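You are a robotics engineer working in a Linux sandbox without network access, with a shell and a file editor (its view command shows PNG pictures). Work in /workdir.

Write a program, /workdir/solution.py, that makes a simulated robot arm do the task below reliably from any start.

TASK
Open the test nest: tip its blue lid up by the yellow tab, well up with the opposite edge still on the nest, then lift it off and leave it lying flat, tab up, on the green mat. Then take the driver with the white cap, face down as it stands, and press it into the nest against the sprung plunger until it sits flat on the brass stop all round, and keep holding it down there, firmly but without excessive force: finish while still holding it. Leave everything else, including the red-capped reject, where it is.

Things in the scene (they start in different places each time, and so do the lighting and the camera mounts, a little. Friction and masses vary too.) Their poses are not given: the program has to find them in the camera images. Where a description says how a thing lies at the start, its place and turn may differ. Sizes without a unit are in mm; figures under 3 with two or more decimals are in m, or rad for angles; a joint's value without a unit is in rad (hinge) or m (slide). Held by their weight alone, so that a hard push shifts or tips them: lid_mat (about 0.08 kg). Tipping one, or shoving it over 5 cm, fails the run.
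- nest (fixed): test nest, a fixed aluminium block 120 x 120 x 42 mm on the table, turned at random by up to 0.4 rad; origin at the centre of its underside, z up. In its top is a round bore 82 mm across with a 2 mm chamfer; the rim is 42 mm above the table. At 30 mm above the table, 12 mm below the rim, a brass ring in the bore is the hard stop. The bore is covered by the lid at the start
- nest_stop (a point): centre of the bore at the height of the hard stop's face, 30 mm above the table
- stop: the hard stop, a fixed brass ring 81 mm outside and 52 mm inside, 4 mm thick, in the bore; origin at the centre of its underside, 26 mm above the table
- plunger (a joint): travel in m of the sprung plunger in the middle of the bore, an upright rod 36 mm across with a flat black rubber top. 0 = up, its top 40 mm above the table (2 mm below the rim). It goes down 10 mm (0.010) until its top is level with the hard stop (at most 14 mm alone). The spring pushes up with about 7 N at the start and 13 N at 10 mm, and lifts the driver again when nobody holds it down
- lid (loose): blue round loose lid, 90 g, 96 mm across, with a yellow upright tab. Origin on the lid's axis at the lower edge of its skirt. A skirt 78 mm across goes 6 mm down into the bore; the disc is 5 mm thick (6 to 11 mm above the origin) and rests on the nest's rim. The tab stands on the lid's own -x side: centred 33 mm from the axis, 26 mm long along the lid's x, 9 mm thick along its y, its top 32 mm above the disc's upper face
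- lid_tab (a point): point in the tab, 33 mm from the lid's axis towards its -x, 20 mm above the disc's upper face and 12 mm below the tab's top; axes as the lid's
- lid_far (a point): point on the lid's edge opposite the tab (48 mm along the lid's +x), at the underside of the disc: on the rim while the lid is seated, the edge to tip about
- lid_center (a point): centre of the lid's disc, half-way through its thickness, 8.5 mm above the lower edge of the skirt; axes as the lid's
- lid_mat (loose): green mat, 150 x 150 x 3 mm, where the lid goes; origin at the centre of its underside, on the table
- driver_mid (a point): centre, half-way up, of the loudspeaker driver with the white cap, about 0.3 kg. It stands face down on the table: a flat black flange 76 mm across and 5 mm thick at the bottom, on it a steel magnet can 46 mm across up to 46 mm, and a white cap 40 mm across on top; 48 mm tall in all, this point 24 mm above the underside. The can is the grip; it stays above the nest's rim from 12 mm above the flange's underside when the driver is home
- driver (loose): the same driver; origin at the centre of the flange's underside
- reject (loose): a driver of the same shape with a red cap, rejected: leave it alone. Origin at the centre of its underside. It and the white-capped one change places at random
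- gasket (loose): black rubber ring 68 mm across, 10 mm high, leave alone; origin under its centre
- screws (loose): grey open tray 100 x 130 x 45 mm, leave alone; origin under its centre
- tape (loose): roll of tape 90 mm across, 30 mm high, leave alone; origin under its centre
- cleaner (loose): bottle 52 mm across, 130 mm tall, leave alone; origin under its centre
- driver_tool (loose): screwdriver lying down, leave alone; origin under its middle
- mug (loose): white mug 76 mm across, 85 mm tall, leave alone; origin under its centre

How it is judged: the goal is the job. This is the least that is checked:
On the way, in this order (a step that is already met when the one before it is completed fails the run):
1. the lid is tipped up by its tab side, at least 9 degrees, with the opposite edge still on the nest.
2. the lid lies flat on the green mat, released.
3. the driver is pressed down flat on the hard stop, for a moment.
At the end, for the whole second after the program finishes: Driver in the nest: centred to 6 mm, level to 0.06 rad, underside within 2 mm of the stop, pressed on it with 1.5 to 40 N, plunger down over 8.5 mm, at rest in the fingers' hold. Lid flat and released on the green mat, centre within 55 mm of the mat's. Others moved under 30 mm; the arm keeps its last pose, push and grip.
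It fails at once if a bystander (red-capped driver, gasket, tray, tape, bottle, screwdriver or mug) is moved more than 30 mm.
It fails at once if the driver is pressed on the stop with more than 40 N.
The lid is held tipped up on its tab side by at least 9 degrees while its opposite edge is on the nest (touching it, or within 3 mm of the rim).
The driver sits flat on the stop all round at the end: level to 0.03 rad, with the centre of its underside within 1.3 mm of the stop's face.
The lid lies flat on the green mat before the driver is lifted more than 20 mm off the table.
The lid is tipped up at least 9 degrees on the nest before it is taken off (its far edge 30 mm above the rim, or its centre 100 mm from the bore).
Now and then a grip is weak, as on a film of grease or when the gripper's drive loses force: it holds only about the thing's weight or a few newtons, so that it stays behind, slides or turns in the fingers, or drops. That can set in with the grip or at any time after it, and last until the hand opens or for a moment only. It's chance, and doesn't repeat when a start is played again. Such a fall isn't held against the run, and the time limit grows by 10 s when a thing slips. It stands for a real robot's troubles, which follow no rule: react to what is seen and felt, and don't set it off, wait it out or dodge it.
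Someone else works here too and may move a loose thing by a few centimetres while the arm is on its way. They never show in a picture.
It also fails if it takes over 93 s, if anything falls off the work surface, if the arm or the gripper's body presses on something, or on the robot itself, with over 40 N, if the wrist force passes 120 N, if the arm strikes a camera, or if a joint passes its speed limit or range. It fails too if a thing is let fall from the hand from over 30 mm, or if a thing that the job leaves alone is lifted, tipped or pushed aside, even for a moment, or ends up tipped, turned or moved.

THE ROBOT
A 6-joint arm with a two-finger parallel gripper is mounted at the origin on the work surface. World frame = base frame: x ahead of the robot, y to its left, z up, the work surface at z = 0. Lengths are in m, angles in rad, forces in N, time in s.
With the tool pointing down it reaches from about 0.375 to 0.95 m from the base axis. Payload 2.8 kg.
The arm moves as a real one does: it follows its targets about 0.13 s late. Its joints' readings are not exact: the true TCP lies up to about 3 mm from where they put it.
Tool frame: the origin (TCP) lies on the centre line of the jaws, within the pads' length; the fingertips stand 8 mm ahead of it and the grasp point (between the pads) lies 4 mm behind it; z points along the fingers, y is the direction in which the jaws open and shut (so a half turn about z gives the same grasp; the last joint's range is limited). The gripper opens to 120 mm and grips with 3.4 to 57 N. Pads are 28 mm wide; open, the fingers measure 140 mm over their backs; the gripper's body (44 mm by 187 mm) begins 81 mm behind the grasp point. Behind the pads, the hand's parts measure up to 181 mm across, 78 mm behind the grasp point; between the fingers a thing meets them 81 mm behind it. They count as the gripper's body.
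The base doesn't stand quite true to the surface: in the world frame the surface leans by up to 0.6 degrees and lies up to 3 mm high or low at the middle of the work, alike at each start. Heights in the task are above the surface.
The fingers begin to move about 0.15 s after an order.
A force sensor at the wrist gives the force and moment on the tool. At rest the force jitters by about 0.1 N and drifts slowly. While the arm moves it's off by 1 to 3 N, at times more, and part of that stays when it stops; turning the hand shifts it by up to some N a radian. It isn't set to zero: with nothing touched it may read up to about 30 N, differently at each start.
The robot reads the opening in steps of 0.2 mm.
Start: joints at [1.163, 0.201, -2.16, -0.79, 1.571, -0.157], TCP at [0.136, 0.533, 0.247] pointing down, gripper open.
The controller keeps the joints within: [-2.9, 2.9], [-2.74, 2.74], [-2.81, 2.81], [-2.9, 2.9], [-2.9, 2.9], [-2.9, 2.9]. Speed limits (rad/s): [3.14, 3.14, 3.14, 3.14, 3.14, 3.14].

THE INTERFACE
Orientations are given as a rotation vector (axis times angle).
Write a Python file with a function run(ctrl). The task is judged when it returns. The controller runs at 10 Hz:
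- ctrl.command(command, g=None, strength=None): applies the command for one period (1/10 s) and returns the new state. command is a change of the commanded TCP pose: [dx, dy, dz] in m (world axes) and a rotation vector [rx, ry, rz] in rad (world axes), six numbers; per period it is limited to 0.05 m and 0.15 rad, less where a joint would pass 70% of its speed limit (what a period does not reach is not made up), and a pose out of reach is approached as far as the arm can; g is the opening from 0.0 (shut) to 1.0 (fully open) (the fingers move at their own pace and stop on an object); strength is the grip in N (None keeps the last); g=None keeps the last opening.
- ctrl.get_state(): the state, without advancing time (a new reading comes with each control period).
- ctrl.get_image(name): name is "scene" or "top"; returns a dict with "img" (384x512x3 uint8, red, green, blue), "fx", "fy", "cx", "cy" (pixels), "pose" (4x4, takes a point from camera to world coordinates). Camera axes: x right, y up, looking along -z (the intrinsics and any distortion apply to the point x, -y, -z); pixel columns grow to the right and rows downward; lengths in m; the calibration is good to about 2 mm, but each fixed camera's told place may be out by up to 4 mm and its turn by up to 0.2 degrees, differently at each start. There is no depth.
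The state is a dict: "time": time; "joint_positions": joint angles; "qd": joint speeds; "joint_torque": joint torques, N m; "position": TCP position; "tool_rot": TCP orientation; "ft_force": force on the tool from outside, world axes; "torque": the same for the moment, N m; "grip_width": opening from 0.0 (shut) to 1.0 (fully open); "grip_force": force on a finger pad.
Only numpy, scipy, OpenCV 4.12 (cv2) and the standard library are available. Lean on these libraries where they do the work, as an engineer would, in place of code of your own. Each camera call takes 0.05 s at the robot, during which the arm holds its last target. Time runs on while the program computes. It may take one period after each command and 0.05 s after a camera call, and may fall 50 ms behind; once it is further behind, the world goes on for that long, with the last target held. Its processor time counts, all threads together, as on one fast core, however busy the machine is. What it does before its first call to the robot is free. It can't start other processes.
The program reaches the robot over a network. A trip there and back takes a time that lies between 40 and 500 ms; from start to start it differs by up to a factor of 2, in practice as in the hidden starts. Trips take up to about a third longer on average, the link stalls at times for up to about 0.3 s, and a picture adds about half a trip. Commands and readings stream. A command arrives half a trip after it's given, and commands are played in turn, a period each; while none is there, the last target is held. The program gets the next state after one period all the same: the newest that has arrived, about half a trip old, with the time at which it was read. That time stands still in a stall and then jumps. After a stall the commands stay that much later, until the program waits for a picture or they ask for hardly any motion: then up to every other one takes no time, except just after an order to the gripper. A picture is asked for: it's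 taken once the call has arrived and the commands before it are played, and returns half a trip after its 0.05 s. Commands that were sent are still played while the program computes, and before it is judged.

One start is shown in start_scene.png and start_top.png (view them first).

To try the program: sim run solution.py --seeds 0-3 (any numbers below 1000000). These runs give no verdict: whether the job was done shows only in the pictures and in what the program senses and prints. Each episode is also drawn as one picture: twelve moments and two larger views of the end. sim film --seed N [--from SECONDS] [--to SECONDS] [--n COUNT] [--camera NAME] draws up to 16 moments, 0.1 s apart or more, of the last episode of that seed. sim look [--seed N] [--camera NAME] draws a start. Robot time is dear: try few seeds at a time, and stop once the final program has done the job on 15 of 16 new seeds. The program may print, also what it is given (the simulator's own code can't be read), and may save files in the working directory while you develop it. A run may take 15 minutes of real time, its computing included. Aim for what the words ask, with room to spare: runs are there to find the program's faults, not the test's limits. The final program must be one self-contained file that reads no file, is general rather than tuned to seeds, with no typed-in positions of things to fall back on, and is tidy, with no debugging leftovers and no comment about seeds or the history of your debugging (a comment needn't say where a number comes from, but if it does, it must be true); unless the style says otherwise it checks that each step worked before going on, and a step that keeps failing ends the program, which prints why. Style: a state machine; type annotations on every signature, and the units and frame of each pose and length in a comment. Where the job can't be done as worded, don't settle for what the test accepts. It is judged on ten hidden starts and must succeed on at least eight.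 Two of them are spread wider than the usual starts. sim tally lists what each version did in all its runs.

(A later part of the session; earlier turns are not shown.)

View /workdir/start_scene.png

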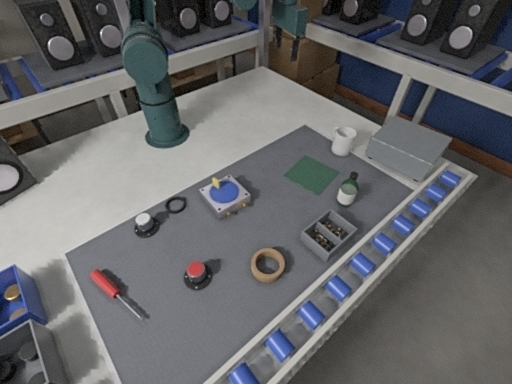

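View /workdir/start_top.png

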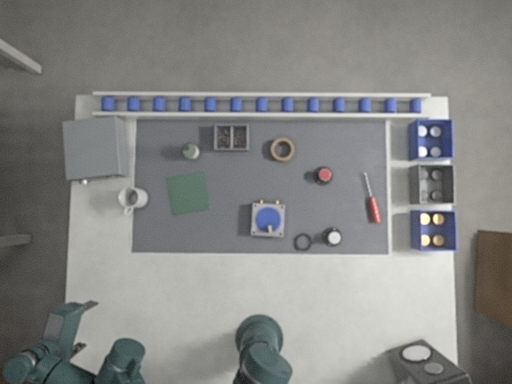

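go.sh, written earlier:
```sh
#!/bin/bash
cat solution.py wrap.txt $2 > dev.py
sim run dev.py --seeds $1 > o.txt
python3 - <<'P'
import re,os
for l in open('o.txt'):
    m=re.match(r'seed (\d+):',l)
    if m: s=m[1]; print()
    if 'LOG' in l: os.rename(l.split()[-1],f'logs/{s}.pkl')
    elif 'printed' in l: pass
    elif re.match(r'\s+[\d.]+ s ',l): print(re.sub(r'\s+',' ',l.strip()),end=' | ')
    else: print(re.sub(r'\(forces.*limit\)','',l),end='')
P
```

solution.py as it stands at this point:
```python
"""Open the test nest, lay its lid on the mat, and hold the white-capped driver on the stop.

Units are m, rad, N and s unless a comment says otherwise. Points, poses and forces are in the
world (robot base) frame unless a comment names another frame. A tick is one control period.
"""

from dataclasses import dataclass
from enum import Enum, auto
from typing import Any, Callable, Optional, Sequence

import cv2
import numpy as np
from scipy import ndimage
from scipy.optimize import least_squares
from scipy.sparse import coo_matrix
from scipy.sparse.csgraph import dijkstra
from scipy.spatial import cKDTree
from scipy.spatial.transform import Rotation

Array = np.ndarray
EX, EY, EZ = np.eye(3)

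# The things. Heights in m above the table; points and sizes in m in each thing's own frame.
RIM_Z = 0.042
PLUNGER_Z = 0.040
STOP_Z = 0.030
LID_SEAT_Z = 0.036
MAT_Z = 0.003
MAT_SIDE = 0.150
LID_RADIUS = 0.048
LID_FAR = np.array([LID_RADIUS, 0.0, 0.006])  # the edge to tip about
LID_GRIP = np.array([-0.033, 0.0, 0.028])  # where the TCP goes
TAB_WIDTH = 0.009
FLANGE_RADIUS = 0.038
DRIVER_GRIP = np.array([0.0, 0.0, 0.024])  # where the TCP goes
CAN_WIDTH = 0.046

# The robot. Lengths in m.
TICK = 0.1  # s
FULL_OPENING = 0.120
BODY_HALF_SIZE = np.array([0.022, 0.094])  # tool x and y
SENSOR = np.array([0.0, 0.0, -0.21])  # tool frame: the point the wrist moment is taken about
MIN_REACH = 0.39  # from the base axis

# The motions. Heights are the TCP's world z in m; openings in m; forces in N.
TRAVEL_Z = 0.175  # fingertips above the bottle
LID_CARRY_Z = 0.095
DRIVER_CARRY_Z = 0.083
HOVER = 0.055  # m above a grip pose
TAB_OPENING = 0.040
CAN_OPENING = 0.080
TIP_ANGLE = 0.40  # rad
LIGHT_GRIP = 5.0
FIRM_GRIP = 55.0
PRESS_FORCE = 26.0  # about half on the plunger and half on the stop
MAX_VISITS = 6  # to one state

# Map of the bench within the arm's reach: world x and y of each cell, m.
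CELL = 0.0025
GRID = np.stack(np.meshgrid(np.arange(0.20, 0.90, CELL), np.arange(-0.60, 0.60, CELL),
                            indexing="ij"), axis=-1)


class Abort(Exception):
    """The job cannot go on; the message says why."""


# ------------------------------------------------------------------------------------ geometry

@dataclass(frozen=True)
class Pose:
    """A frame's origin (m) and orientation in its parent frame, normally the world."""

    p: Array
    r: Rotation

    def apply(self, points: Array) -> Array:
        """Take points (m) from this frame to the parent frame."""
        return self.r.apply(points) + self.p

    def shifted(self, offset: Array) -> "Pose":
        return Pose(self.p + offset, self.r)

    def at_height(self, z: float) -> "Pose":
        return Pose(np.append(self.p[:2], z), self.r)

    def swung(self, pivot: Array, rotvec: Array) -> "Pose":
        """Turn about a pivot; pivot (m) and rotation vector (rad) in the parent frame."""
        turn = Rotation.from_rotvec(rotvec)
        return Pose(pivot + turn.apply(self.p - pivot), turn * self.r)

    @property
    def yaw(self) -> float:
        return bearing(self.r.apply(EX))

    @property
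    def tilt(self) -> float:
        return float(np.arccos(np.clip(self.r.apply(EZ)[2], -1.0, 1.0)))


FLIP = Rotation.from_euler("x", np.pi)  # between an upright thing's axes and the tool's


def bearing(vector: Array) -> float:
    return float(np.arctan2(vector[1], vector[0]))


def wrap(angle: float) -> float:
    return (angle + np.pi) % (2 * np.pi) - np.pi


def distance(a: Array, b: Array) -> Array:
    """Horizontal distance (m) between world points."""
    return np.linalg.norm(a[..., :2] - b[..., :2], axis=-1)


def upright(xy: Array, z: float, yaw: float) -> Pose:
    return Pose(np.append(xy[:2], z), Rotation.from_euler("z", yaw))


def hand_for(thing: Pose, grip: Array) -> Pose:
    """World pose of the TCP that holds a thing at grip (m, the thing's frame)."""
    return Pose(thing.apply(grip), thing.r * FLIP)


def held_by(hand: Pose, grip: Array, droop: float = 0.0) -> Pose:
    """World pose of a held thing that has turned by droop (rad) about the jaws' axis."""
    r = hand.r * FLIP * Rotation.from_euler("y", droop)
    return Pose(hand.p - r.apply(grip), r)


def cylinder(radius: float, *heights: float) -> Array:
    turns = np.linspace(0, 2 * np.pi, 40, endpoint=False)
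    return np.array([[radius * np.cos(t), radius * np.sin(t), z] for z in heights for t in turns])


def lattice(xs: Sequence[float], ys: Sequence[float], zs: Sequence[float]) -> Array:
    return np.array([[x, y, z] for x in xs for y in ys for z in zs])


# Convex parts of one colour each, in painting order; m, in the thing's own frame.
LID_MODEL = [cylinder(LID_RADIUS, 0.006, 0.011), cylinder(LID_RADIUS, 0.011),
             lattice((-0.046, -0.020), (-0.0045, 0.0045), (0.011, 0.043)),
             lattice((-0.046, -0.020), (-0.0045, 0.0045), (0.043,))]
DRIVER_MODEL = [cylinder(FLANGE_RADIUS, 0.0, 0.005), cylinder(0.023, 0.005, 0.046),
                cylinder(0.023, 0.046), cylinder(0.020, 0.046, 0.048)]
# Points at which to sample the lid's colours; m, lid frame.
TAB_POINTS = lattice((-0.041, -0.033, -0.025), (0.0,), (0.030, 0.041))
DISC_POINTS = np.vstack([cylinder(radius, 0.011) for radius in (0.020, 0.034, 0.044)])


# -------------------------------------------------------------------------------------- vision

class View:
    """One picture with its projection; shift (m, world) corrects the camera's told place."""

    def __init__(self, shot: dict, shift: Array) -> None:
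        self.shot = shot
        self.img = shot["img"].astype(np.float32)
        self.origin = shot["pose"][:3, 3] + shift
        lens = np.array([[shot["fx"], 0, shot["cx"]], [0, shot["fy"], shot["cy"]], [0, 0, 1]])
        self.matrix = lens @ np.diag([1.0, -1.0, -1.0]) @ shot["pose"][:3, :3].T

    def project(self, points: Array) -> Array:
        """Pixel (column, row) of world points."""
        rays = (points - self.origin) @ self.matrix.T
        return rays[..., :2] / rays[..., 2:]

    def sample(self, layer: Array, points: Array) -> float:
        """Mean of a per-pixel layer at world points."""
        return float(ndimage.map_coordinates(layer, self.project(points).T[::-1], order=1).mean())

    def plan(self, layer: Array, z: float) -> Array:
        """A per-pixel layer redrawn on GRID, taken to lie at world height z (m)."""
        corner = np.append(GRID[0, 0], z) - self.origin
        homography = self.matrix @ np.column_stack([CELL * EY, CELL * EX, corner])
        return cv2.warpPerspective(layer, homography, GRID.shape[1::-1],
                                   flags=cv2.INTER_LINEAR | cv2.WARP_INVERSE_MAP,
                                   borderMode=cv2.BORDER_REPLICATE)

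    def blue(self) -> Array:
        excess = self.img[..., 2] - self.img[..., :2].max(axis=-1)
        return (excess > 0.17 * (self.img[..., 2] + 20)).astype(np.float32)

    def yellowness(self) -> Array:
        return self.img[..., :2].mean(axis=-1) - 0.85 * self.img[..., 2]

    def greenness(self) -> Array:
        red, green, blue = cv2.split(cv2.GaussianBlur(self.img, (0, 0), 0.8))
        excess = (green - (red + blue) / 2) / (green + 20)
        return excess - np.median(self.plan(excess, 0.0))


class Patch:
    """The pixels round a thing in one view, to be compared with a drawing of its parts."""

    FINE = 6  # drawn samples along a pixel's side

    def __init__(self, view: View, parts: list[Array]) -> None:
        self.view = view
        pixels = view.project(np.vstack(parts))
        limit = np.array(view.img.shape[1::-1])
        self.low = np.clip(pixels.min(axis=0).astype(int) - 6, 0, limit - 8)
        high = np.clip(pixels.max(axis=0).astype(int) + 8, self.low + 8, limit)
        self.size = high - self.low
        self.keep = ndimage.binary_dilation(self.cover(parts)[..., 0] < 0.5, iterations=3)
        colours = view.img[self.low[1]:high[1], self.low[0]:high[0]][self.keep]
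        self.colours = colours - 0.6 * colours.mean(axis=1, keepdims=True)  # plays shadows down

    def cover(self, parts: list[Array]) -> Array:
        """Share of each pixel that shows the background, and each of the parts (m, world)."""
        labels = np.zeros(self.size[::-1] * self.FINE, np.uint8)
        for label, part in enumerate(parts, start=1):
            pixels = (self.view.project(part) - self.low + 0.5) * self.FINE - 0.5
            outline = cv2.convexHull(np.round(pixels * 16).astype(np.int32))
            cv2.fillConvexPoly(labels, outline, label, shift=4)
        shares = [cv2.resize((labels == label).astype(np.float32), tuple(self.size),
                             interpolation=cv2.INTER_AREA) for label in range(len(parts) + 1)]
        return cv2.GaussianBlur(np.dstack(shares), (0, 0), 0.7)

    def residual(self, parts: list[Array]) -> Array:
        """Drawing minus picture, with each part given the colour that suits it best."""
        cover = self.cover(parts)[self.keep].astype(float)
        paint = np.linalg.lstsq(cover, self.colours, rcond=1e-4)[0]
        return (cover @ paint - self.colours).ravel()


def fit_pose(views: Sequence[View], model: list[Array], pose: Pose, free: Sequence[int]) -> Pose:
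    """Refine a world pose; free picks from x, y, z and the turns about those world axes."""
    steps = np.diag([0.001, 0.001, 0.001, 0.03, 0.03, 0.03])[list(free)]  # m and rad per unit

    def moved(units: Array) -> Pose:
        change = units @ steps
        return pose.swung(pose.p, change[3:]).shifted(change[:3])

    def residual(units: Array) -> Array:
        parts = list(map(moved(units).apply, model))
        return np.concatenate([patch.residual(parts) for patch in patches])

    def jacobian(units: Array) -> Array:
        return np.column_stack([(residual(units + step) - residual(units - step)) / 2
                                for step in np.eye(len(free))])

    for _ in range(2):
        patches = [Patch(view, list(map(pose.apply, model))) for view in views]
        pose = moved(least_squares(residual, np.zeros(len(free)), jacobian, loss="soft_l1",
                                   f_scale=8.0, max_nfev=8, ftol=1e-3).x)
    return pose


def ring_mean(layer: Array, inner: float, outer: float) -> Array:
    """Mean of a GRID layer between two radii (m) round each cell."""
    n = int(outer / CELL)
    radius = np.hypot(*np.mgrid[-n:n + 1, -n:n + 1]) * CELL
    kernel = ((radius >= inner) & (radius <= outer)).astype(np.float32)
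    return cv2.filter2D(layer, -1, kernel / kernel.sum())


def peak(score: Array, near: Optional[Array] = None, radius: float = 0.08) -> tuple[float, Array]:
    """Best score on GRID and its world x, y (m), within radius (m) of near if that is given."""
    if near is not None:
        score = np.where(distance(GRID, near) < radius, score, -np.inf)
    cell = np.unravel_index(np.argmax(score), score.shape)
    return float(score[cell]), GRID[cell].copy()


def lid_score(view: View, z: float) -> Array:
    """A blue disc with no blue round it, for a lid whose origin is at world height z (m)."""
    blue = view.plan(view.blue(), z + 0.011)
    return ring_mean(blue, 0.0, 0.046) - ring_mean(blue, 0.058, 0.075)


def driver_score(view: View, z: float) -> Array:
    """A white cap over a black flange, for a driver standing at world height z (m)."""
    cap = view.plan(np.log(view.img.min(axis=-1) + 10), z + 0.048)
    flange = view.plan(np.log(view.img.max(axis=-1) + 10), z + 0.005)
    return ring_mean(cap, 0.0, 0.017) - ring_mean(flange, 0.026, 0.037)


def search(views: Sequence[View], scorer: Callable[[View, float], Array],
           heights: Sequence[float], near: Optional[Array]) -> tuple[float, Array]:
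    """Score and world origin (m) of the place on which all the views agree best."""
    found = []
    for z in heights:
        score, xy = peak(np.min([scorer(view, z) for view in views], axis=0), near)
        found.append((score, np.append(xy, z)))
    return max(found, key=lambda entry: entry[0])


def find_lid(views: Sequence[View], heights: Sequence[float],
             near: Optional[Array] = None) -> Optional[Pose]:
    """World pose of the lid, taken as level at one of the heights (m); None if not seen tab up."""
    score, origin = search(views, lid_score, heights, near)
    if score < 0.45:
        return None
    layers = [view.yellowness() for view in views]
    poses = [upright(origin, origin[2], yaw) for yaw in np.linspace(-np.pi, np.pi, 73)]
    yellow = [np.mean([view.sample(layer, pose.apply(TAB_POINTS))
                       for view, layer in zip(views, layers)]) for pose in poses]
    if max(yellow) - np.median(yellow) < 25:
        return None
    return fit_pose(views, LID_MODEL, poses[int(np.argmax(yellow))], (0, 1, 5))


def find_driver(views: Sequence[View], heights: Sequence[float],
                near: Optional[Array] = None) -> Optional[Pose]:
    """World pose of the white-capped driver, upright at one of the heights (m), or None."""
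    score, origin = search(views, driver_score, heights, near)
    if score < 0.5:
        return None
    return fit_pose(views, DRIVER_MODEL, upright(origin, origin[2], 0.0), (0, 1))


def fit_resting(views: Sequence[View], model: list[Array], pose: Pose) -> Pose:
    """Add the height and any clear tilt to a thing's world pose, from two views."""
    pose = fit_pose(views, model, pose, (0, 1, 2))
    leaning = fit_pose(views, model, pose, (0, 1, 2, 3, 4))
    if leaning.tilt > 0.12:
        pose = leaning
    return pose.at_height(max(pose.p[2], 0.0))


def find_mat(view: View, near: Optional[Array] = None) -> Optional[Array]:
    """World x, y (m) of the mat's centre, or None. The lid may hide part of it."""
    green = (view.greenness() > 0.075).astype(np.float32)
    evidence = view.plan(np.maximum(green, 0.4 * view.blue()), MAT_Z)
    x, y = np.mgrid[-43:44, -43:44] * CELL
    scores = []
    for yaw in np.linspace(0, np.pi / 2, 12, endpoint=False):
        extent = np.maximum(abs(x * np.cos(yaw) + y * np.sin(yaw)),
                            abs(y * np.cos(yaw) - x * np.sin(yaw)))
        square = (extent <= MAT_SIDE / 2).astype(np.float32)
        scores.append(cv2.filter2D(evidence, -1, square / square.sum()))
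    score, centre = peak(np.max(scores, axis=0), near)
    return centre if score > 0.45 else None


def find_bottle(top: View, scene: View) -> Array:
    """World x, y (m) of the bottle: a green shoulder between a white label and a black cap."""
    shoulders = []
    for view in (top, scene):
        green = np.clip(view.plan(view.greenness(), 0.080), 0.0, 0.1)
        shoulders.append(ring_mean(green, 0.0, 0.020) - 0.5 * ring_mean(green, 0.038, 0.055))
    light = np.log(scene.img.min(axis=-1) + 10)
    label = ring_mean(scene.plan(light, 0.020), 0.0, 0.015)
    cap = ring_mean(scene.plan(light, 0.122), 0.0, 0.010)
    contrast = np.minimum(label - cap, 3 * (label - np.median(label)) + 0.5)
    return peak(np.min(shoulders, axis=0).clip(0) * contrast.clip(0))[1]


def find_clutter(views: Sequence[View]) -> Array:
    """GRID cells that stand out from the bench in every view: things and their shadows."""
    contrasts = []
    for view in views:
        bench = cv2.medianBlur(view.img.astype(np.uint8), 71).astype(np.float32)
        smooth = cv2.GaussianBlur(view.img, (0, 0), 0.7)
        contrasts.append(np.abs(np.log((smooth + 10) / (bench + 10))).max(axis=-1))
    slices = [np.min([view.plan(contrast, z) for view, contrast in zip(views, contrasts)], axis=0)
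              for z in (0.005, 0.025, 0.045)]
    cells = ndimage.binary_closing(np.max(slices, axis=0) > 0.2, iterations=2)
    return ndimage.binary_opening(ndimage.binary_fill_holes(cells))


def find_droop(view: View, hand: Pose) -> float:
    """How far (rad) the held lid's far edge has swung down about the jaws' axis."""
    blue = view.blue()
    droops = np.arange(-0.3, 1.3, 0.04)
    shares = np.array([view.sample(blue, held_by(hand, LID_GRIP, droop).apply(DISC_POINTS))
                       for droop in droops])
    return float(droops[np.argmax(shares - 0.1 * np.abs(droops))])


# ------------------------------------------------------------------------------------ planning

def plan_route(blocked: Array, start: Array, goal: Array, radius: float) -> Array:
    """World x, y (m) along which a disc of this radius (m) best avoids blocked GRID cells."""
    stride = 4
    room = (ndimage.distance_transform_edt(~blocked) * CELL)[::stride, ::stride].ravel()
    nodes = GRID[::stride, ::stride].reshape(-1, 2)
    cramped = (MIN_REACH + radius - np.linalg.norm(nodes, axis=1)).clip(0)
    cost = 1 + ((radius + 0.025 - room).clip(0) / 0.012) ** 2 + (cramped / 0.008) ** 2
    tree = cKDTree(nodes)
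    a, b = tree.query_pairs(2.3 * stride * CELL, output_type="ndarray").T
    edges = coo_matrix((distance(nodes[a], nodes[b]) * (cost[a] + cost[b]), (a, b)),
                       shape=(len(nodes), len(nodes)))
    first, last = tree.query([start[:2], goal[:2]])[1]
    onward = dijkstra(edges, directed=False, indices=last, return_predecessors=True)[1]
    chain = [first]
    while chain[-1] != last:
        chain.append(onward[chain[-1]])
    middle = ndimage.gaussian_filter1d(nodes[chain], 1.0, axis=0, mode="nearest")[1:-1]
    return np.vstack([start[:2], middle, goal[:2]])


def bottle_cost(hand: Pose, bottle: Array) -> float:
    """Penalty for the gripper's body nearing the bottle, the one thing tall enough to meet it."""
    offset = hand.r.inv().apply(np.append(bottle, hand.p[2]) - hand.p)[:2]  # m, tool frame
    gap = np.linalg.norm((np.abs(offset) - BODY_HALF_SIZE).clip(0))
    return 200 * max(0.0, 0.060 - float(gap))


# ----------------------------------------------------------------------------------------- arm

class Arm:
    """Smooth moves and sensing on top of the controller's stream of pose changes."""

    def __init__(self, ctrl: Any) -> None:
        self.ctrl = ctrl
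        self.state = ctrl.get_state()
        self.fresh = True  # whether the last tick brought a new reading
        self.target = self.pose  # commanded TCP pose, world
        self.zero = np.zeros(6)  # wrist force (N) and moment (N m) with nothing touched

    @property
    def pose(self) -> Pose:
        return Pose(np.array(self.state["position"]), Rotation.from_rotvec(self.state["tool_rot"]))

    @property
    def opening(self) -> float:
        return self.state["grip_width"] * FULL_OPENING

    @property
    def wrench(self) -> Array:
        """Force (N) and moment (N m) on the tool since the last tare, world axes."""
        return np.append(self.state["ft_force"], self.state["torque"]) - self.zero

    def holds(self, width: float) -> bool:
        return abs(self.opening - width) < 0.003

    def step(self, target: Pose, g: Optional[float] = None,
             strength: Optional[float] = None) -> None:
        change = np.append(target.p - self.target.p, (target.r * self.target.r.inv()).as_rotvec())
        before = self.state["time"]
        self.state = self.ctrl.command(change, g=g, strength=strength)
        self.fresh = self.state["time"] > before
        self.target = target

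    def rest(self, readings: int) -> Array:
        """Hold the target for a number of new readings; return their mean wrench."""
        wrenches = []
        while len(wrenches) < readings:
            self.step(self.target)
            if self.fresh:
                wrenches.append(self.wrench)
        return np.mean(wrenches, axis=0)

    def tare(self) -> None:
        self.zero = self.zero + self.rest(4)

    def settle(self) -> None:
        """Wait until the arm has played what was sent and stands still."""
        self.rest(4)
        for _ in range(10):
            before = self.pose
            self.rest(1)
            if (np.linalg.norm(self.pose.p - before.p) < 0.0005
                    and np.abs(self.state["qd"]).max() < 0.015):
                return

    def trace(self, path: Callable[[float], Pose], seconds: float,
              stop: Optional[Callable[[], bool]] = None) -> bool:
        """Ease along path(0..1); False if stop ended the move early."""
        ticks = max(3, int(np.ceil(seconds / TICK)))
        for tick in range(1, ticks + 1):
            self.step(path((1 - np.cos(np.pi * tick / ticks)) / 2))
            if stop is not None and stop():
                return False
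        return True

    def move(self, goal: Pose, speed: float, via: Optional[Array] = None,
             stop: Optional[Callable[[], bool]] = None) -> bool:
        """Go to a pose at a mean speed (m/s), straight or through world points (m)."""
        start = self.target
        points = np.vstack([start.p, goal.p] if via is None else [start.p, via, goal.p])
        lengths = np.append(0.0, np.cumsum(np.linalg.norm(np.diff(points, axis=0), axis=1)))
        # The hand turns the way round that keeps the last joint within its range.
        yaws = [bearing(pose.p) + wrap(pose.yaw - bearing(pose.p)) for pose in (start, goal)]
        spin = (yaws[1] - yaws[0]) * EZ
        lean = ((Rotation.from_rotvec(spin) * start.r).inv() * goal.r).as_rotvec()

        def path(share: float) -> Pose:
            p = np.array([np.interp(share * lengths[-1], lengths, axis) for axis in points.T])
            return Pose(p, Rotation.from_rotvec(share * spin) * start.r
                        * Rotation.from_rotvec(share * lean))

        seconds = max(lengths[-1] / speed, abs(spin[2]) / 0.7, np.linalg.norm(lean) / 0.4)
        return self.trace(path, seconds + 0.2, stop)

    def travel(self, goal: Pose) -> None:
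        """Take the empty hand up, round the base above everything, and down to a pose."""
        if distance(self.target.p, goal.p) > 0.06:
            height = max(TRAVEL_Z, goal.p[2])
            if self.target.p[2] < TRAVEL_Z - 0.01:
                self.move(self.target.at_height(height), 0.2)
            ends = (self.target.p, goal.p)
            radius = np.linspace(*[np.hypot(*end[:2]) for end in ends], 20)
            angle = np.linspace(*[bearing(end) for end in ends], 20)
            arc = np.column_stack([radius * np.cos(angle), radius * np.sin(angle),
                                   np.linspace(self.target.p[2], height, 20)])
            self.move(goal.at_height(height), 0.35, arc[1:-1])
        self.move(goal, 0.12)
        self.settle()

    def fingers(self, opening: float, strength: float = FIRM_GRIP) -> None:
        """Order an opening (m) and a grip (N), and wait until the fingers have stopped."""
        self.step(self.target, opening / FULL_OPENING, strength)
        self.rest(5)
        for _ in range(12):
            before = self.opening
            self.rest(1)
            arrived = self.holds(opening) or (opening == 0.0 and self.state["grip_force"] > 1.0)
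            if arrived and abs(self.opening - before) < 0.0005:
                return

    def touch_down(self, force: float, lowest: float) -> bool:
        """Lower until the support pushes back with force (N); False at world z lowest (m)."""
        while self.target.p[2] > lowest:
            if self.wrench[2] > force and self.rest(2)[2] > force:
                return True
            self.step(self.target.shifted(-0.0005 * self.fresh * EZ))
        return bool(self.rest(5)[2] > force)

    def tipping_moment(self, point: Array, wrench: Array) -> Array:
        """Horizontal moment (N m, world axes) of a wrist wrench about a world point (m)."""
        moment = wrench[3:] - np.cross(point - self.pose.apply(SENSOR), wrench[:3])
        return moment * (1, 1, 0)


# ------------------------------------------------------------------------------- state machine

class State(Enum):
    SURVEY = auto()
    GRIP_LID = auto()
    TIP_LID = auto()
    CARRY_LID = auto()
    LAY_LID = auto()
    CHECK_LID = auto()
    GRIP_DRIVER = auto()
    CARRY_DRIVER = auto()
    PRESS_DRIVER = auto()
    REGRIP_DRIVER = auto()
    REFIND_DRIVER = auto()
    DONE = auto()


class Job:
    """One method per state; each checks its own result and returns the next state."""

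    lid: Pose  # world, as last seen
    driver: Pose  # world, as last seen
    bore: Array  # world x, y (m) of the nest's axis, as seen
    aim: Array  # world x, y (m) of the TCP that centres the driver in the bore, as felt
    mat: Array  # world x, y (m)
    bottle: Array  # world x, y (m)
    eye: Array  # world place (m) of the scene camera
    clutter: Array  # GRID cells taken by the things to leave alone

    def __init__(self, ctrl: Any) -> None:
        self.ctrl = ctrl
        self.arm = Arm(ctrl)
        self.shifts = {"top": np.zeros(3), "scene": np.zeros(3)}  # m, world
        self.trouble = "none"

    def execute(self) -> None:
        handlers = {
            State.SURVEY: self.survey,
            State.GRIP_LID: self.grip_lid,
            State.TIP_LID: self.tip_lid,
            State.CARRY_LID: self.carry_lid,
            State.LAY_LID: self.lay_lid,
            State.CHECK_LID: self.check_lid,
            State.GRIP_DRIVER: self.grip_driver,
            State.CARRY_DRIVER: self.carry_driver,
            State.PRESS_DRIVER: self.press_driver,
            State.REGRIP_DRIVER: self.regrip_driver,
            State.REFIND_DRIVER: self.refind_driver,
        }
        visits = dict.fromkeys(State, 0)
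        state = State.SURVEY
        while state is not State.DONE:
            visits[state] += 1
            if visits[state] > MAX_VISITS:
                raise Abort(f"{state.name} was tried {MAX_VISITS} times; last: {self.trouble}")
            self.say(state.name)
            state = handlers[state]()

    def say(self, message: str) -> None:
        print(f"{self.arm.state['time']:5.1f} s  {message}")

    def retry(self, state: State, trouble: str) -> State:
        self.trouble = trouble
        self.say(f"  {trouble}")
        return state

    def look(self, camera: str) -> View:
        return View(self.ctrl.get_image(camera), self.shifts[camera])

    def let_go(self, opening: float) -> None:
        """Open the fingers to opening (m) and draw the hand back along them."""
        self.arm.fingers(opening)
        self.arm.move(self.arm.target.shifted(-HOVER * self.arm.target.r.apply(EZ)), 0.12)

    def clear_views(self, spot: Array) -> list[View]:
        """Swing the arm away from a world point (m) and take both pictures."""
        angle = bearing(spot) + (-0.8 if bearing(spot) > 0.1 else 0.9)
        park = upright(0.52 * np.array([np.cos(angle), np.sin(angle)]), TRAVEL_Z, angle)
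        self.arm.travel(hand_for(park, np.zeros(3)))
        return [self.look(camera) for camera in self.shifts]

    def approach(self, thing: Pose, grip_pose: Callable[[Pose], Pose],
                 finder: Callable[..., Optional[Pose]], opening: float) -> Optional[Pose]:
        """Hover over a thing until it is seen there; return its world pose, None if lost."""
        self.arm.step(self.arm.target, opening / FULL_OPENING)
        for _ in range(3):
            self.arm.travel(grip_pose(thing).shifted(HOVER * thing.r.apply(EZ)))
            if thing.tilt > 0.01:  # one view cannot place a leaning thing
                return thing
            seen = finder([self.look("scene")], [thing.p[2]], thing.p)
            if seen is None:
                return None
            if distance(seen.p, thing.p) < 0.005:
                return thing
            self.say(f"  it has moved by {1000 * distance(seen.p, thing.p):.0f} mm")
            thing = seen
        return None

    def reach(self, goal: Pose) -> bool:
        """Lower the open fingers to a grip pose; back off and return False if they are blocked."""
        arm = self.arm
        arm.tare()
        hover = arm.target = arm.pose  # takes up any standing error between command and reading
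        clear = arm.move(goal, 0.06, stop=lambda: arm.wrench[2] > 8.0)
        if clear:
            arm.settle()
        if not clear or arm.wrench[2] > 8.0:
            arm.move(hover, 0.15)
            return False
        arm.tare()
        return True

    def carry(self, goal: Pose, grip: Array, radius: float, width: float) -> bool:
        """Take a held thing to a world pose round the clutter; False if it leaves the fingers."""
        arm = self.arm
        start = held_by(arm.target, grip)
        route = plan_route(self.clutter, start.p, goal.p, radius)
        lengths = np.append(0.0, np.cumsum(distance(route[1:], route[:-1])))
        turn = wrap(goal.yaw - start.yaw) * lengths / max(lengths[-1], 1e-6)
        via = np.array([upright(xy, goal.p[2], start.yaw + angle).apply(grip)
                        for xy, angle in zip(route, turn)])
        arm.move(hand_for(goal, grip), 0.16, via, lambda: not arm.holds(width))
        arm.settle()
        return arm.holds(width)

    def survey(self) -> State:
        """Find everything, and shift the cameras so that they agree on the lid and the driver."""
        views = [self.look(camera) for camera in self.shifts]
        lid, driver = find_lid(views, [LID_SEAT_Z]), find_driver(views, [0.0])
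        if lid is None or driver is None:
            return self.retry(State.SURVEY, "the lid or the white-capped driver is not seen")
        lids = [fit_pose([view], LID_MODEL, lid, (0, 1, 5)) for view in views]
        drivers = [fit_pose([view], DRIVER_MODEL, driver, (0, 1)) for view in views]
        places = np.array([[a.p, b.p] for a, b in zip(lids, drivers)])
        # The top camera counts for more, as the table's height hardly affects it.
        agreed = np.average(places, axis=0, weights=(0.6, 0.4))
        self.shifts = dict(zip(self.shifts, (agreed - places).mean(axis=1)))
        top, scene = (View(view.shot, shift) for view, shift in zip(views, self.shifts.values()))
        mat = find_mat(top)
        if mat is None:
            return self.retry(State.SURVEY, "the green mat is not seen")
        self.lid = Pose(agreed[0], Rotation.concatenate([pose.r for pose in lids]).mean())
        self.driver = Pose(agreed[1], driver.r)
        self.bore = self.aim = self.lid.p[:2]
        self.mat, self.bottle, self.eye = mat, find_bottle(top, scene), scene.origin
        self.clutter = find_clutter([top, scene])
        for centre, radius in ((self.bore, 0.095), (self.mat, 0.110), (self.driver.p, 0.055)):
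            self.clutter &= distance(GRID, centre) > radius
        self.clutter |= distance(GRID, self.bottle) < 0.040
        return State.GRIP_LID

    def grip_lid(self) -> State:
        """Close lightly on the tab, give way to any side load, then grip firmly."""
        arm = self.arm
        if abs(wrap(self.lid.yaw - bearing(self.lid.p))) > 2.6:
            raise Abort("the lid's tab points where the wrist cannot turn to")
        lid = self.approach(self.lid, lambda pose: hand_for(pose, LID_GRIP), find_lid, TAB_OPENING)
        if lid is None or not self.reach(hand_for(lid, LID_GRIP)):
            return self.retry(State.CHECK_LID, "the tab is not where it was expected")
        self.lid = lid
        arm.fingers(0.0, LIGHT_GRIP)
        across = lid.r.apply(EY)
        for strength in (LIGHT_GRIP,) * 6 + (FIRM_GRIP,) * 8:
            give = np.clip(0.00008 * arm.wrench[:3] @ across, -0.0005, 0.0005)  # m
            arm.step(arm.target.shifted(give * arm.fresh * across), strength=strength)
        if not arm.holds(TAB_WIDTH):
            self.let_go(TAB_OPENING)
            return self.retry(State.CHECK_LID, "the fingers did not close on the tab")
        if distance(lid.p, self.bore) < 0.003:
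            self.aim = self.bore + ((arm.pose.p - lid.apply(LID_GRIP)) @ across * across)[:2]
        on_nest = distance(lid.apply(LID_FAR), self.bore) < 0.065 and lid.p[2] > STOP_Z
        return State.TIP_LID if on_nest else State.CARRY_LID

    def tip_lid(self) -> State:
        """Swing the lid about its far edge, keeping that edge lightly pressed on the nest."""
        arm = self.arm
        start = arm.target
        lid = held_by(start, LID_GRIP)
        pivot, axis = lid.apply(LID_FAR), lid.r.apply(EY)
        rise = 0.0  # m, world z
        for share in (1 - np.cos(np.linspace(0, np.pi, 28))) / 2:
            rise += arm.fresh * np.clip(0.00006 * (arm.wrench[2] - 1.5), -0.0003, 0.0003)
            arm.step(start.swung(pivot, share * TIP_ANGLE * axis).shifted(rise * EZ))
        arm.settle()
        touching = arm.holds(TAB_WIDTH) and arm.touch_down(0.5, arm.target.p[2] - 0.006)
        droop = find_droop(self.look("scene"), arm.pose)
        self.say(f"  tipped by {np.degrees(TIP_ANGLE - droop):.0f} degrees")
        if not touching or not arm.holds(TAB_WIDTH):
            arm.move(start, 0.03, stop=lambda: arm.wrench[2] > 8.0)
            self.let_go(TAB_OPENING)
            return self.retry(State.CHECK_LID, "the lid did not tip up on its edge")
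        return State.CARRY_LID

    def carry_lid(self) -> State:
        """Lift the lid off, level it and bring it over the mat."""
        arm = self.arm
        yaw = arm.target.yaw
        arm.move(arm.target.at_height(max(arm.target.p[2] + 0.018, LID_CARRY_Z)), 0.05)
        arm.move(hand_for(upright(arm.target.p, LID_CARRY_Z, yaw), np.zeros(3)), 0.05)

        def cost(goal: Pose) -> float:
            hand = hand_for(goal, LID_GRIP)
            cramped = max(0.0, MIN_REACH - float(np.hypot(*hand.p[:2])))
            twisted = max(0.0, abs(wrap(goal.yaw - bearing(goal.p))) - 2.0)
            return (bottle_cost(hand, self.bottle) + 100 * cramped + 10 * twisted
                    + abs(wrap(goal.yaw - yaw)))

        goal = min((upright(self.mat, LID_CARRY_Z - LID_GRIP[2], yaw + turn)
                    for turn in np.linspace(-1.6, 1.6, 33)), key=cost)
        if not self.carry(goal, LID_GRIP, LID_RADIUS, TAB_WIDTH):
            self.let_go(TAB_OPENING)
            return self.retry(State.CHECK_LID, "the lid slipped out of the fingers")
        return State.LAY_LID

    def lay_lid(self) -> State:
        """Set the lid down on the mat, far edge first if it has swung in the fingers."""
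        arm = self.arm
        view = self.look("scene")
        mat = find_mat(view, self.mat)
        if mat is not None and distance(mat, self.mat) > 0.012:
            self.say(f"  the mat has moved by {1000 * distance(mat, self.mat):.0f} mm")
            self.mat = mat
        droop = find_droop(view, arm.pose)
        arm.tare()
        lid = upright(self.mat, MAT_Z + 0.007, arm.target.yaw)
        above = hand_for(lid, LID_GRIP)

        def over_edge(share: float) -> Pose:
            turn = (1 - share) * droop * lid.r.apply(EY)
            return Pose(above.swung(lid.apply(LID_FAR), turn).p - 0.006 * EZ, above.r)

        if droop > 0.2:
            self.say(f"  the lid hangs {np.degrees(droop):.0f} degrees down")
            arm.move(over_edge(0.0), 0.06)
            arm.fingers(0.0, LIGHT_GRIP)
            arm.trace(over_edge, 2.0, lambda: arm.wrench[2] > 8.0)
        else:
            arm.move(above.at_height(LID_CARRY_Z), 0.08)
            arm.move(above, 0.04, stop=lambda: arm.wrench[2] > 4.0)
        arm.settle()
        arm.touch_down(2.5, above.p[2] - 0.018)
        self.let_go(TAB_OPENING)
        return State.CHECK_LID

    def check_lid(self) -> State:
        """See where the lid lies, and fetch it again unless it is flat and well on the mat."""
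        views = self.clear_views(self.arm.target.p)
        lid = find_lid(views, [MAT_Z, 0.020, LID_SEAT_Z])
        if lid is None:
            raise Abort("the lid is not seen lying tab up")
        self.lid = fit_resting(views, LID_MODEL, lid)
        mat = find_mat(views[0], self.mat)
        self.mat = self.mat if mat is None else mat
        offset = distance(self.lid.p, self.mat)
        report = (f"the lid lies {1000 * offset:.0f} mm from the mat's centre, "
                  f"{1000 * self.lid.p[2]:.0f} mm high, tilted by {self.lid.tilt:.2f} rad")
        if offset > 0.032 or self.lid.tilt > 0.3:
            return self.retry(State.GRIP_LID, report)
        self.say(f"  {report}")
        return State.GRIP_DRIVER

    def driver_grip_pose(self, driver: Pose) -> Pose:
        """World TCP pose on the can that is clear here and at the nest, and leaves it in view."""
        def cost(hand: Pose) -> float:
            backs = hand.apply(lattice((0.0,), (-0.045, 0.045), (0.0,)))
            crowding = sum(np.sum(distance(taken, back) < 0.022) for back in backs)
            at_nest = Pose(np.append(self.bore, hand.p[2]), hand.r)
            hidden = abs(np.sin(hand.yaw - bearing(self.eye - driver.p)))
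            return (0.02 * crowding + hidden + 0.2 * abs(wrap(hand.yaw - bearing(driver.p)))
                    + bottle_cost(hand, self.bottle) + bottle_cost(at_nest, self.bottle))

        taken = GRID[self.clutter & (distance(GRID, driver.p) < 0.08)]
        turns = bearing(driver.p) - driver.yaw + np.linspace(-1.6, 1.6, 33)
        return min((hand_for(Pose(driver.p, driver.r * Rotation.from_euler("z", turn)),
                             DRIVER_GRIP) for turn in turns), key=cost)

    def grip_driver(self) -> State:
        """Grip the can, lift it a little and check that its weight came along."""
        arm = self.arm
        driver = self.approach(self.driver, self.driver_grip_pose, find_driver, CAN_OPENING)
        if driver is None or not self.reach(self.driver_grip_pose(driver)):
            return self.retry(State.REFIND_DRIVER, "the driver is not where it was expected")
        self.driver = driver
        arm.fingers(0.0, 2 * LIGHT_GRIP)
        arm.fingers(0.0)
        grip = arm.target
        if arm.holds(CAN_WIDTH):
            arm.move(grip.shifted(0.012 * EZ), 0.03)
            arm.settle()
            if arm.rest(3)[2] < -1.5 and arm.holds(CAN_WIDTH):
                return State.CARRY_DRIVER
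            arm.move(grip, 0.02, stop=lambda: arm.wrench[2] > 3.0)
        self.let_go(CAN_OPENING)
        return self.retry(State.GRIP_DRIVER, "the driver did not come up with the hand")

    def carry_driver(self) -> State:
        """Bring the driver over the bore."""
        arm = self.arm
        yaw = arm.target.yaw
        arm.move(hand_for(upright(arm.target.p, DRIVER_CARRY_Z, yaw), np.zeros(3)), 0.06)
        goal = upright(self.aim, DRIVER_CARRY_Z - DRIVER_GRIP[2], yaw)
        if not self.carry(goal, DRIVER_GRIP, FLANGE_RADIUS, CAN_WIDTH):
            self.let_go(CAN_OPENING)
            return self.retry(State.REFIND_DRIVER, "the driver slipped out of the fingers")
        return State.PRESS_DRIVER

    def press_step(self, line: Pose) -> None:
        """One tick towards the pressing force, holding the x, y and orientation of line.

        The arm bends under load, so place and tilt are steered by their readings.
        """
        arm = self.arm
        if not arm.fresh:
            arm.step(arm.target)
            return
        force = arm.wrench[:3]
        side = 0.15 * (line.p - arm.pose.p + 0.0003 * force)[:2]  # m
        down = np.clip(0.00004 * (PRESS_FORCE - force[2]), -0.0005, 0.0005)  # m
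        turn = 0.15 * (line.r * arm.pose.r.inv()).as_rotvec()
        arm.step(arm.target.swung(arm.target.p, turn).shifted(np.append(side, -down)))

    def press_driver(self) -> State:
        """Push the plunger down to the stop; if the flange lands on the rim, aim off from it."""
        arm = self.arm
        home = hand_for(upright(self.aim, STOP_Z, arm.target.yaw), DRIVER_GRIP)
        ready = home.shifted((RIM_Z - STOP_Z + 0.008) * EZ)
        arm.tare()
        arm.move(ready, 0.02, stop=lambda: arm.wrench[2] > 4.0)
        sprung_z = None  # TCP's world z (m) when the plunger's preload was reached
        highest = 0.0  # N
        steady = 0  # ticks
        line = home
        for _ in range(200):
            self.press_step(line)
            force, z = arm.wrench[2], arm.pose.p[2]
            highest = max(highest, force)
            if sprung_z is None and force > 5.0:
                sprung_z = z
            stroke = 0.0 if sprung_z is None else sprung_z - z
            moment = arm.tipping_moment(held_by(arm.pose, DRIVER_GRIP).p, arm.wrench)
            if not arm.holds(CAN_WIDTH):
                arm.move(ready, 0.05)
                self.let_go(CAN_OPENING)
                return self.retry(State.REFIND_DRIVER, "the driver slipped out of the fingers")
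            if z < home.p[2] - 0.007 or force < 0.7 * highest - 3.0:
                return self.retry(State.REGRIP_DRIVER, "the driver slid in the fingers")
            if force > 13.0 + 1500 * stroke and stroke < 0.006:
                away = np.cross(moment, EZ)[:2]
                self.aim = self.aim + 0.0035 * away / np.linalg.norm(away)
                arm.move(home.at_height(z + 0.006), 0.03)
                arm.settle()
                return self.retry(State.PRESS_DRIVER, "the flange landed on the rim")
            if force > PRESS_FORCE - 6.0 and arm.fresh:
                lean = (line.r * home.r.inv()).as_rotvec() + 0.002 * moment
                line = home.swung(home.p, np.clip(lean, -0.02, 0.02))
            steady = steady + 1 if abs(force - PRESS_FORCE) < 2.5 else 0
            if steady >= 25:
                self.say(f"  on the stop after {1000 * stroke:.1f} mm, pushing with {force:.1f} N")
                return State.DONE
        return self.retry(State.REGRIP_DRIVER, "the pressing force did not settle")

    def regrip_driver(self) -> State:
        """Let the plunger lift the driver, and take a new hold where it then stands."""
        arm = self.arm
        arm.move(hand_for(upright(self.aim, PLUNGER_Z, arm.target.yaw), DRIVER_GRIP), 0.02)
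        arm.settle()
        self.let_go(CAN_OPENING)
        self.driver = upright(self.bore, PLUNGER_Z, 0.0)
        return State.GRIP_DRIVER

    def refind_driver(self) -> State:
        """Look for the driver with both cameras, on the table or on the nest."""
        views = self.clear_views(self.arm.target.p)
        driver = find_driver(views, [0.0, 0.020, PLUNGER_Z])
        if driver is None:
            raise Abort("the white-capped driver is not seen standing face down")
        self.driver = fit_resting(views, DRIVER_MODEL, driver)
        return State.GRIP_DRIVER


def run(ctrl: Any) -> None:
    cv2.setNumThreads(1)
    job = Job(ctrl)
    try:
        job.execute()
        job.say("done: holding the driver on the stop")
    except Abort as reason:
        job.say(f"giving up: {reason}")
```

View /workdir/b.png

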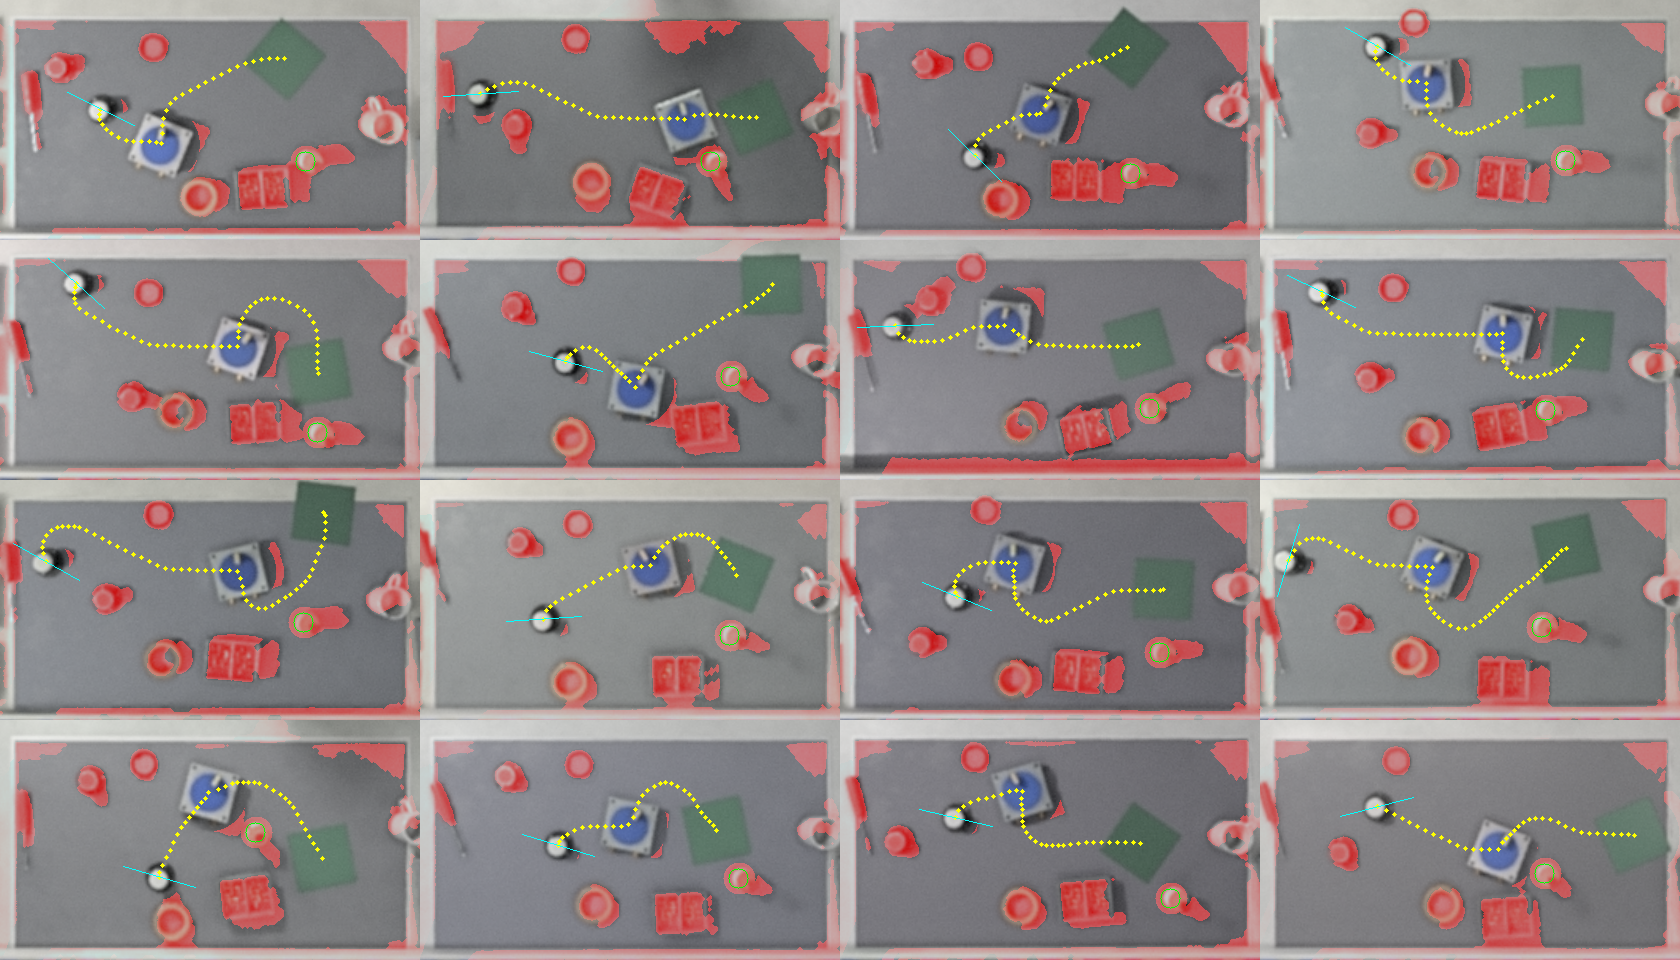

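```bash
cd /workdir; python3 - <<'E'
s=open('solution.py').read()
s=s.replace("""        self.clutter |= distance(GRID, self.bottle) < 0.040
""","""        self.clutter = ndimage.binary_opening(self.clutter, iterations=5)  # drops shadow slivers
        self.clutter |= distance(GRID, self.bottle) < 0.050
""")
s=s.replace("return ndimage.binary_opening(ndimage.binary_fill_holes(cells))","return ndimage.binary_fill_holes(cells)")
open('solution.py','w').write(s)
E
./go.sh 0-1
```

```text

seed 0: stopped at 93.01 s: out of time (93.01 s, 1.23 s of it while the program computed)
  peaks : {'wrist_N': 43.56, 'joint_speed': 0.3}
0.0 s SURVEY | 0.0 s GRIP_LID | 10.5 s TIP_LID | 15.1 s tipped by 38 degrees | 15.1 s CARRY_LID | 20.8 s LAY_LID | 28.0 s CHECK_LID | 30.9 s the lid lies 7 mm from the mat's centre, 7 mm high, tilted by 0.00 rad | 30.9 s GRIP_DRIVER | 40.3 s CARRY_DRIVER | 43.2 s PRESS_DRIVER | 53.2 s the driver slid in the fingers | 53.2 s REGRIP_DRIVER | 56.5 s GRIP_DRIVER | 63.9 s CARRY_DRIVER | 65.2 s PRESS_DRIVER | 70.8 s the flange landed on the rim | 70.8 s PRESS_DRIVER | 78.8 s the driver slid in the fingers | 78.8 s REGRIP_DRIVER | 82.0 s GRIP_DRIVER | 89.0 s CARRY_DRIVER | 90.5 s PRESS_DRIVER | 
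seed 1: stopped at 93.01 s: out of time (93.01 s, 1.19 s of it while the program computed)
  peaks : {'wrist_N': 43.03, 'joint_speed': 0.35}
0.0 s SURVEY | 0.0 s GRIP_LID | 9.4 s TIP_LID | 13.5 s tipped by 22 degrees | 13.5 s CARRY_LID | 17.5 s LAY_LID | 24.4 s CHECK_LID | 27.5 s the lid lies 2 mm from the mat's centre, 3 mm high, tilted by 0.00 rad | 27.5 s GRIP_DRIVER | 36.6 s CARRY_DRIVER | 41.7 s PRESS_DRIVER | 51.4 s the driver slid in the fingers | 51.4 s REGRIP_DRIVER | 55.3 s GRIP_DRIVER | 62.5 s CARRY_DRIVER | 63.6 s PRESS_DRIVER | 71.2 s the driver slid in the fingers | 71.2 s REGRIP_DRIVER | 74.2 s GRIP_DRIVER | 81.0 s CARRY_DRIVER | 82.2 s PRESS_DRIVER | 90.0 s the driver slid in the fingers | 90.0 s REGRIP_DRIVER | seed 0 drawn, picture: /workdir/pics/film_19_0.png
seed 1 drawn, picture: /workdir/pics/film_19_1.png
2 run
```

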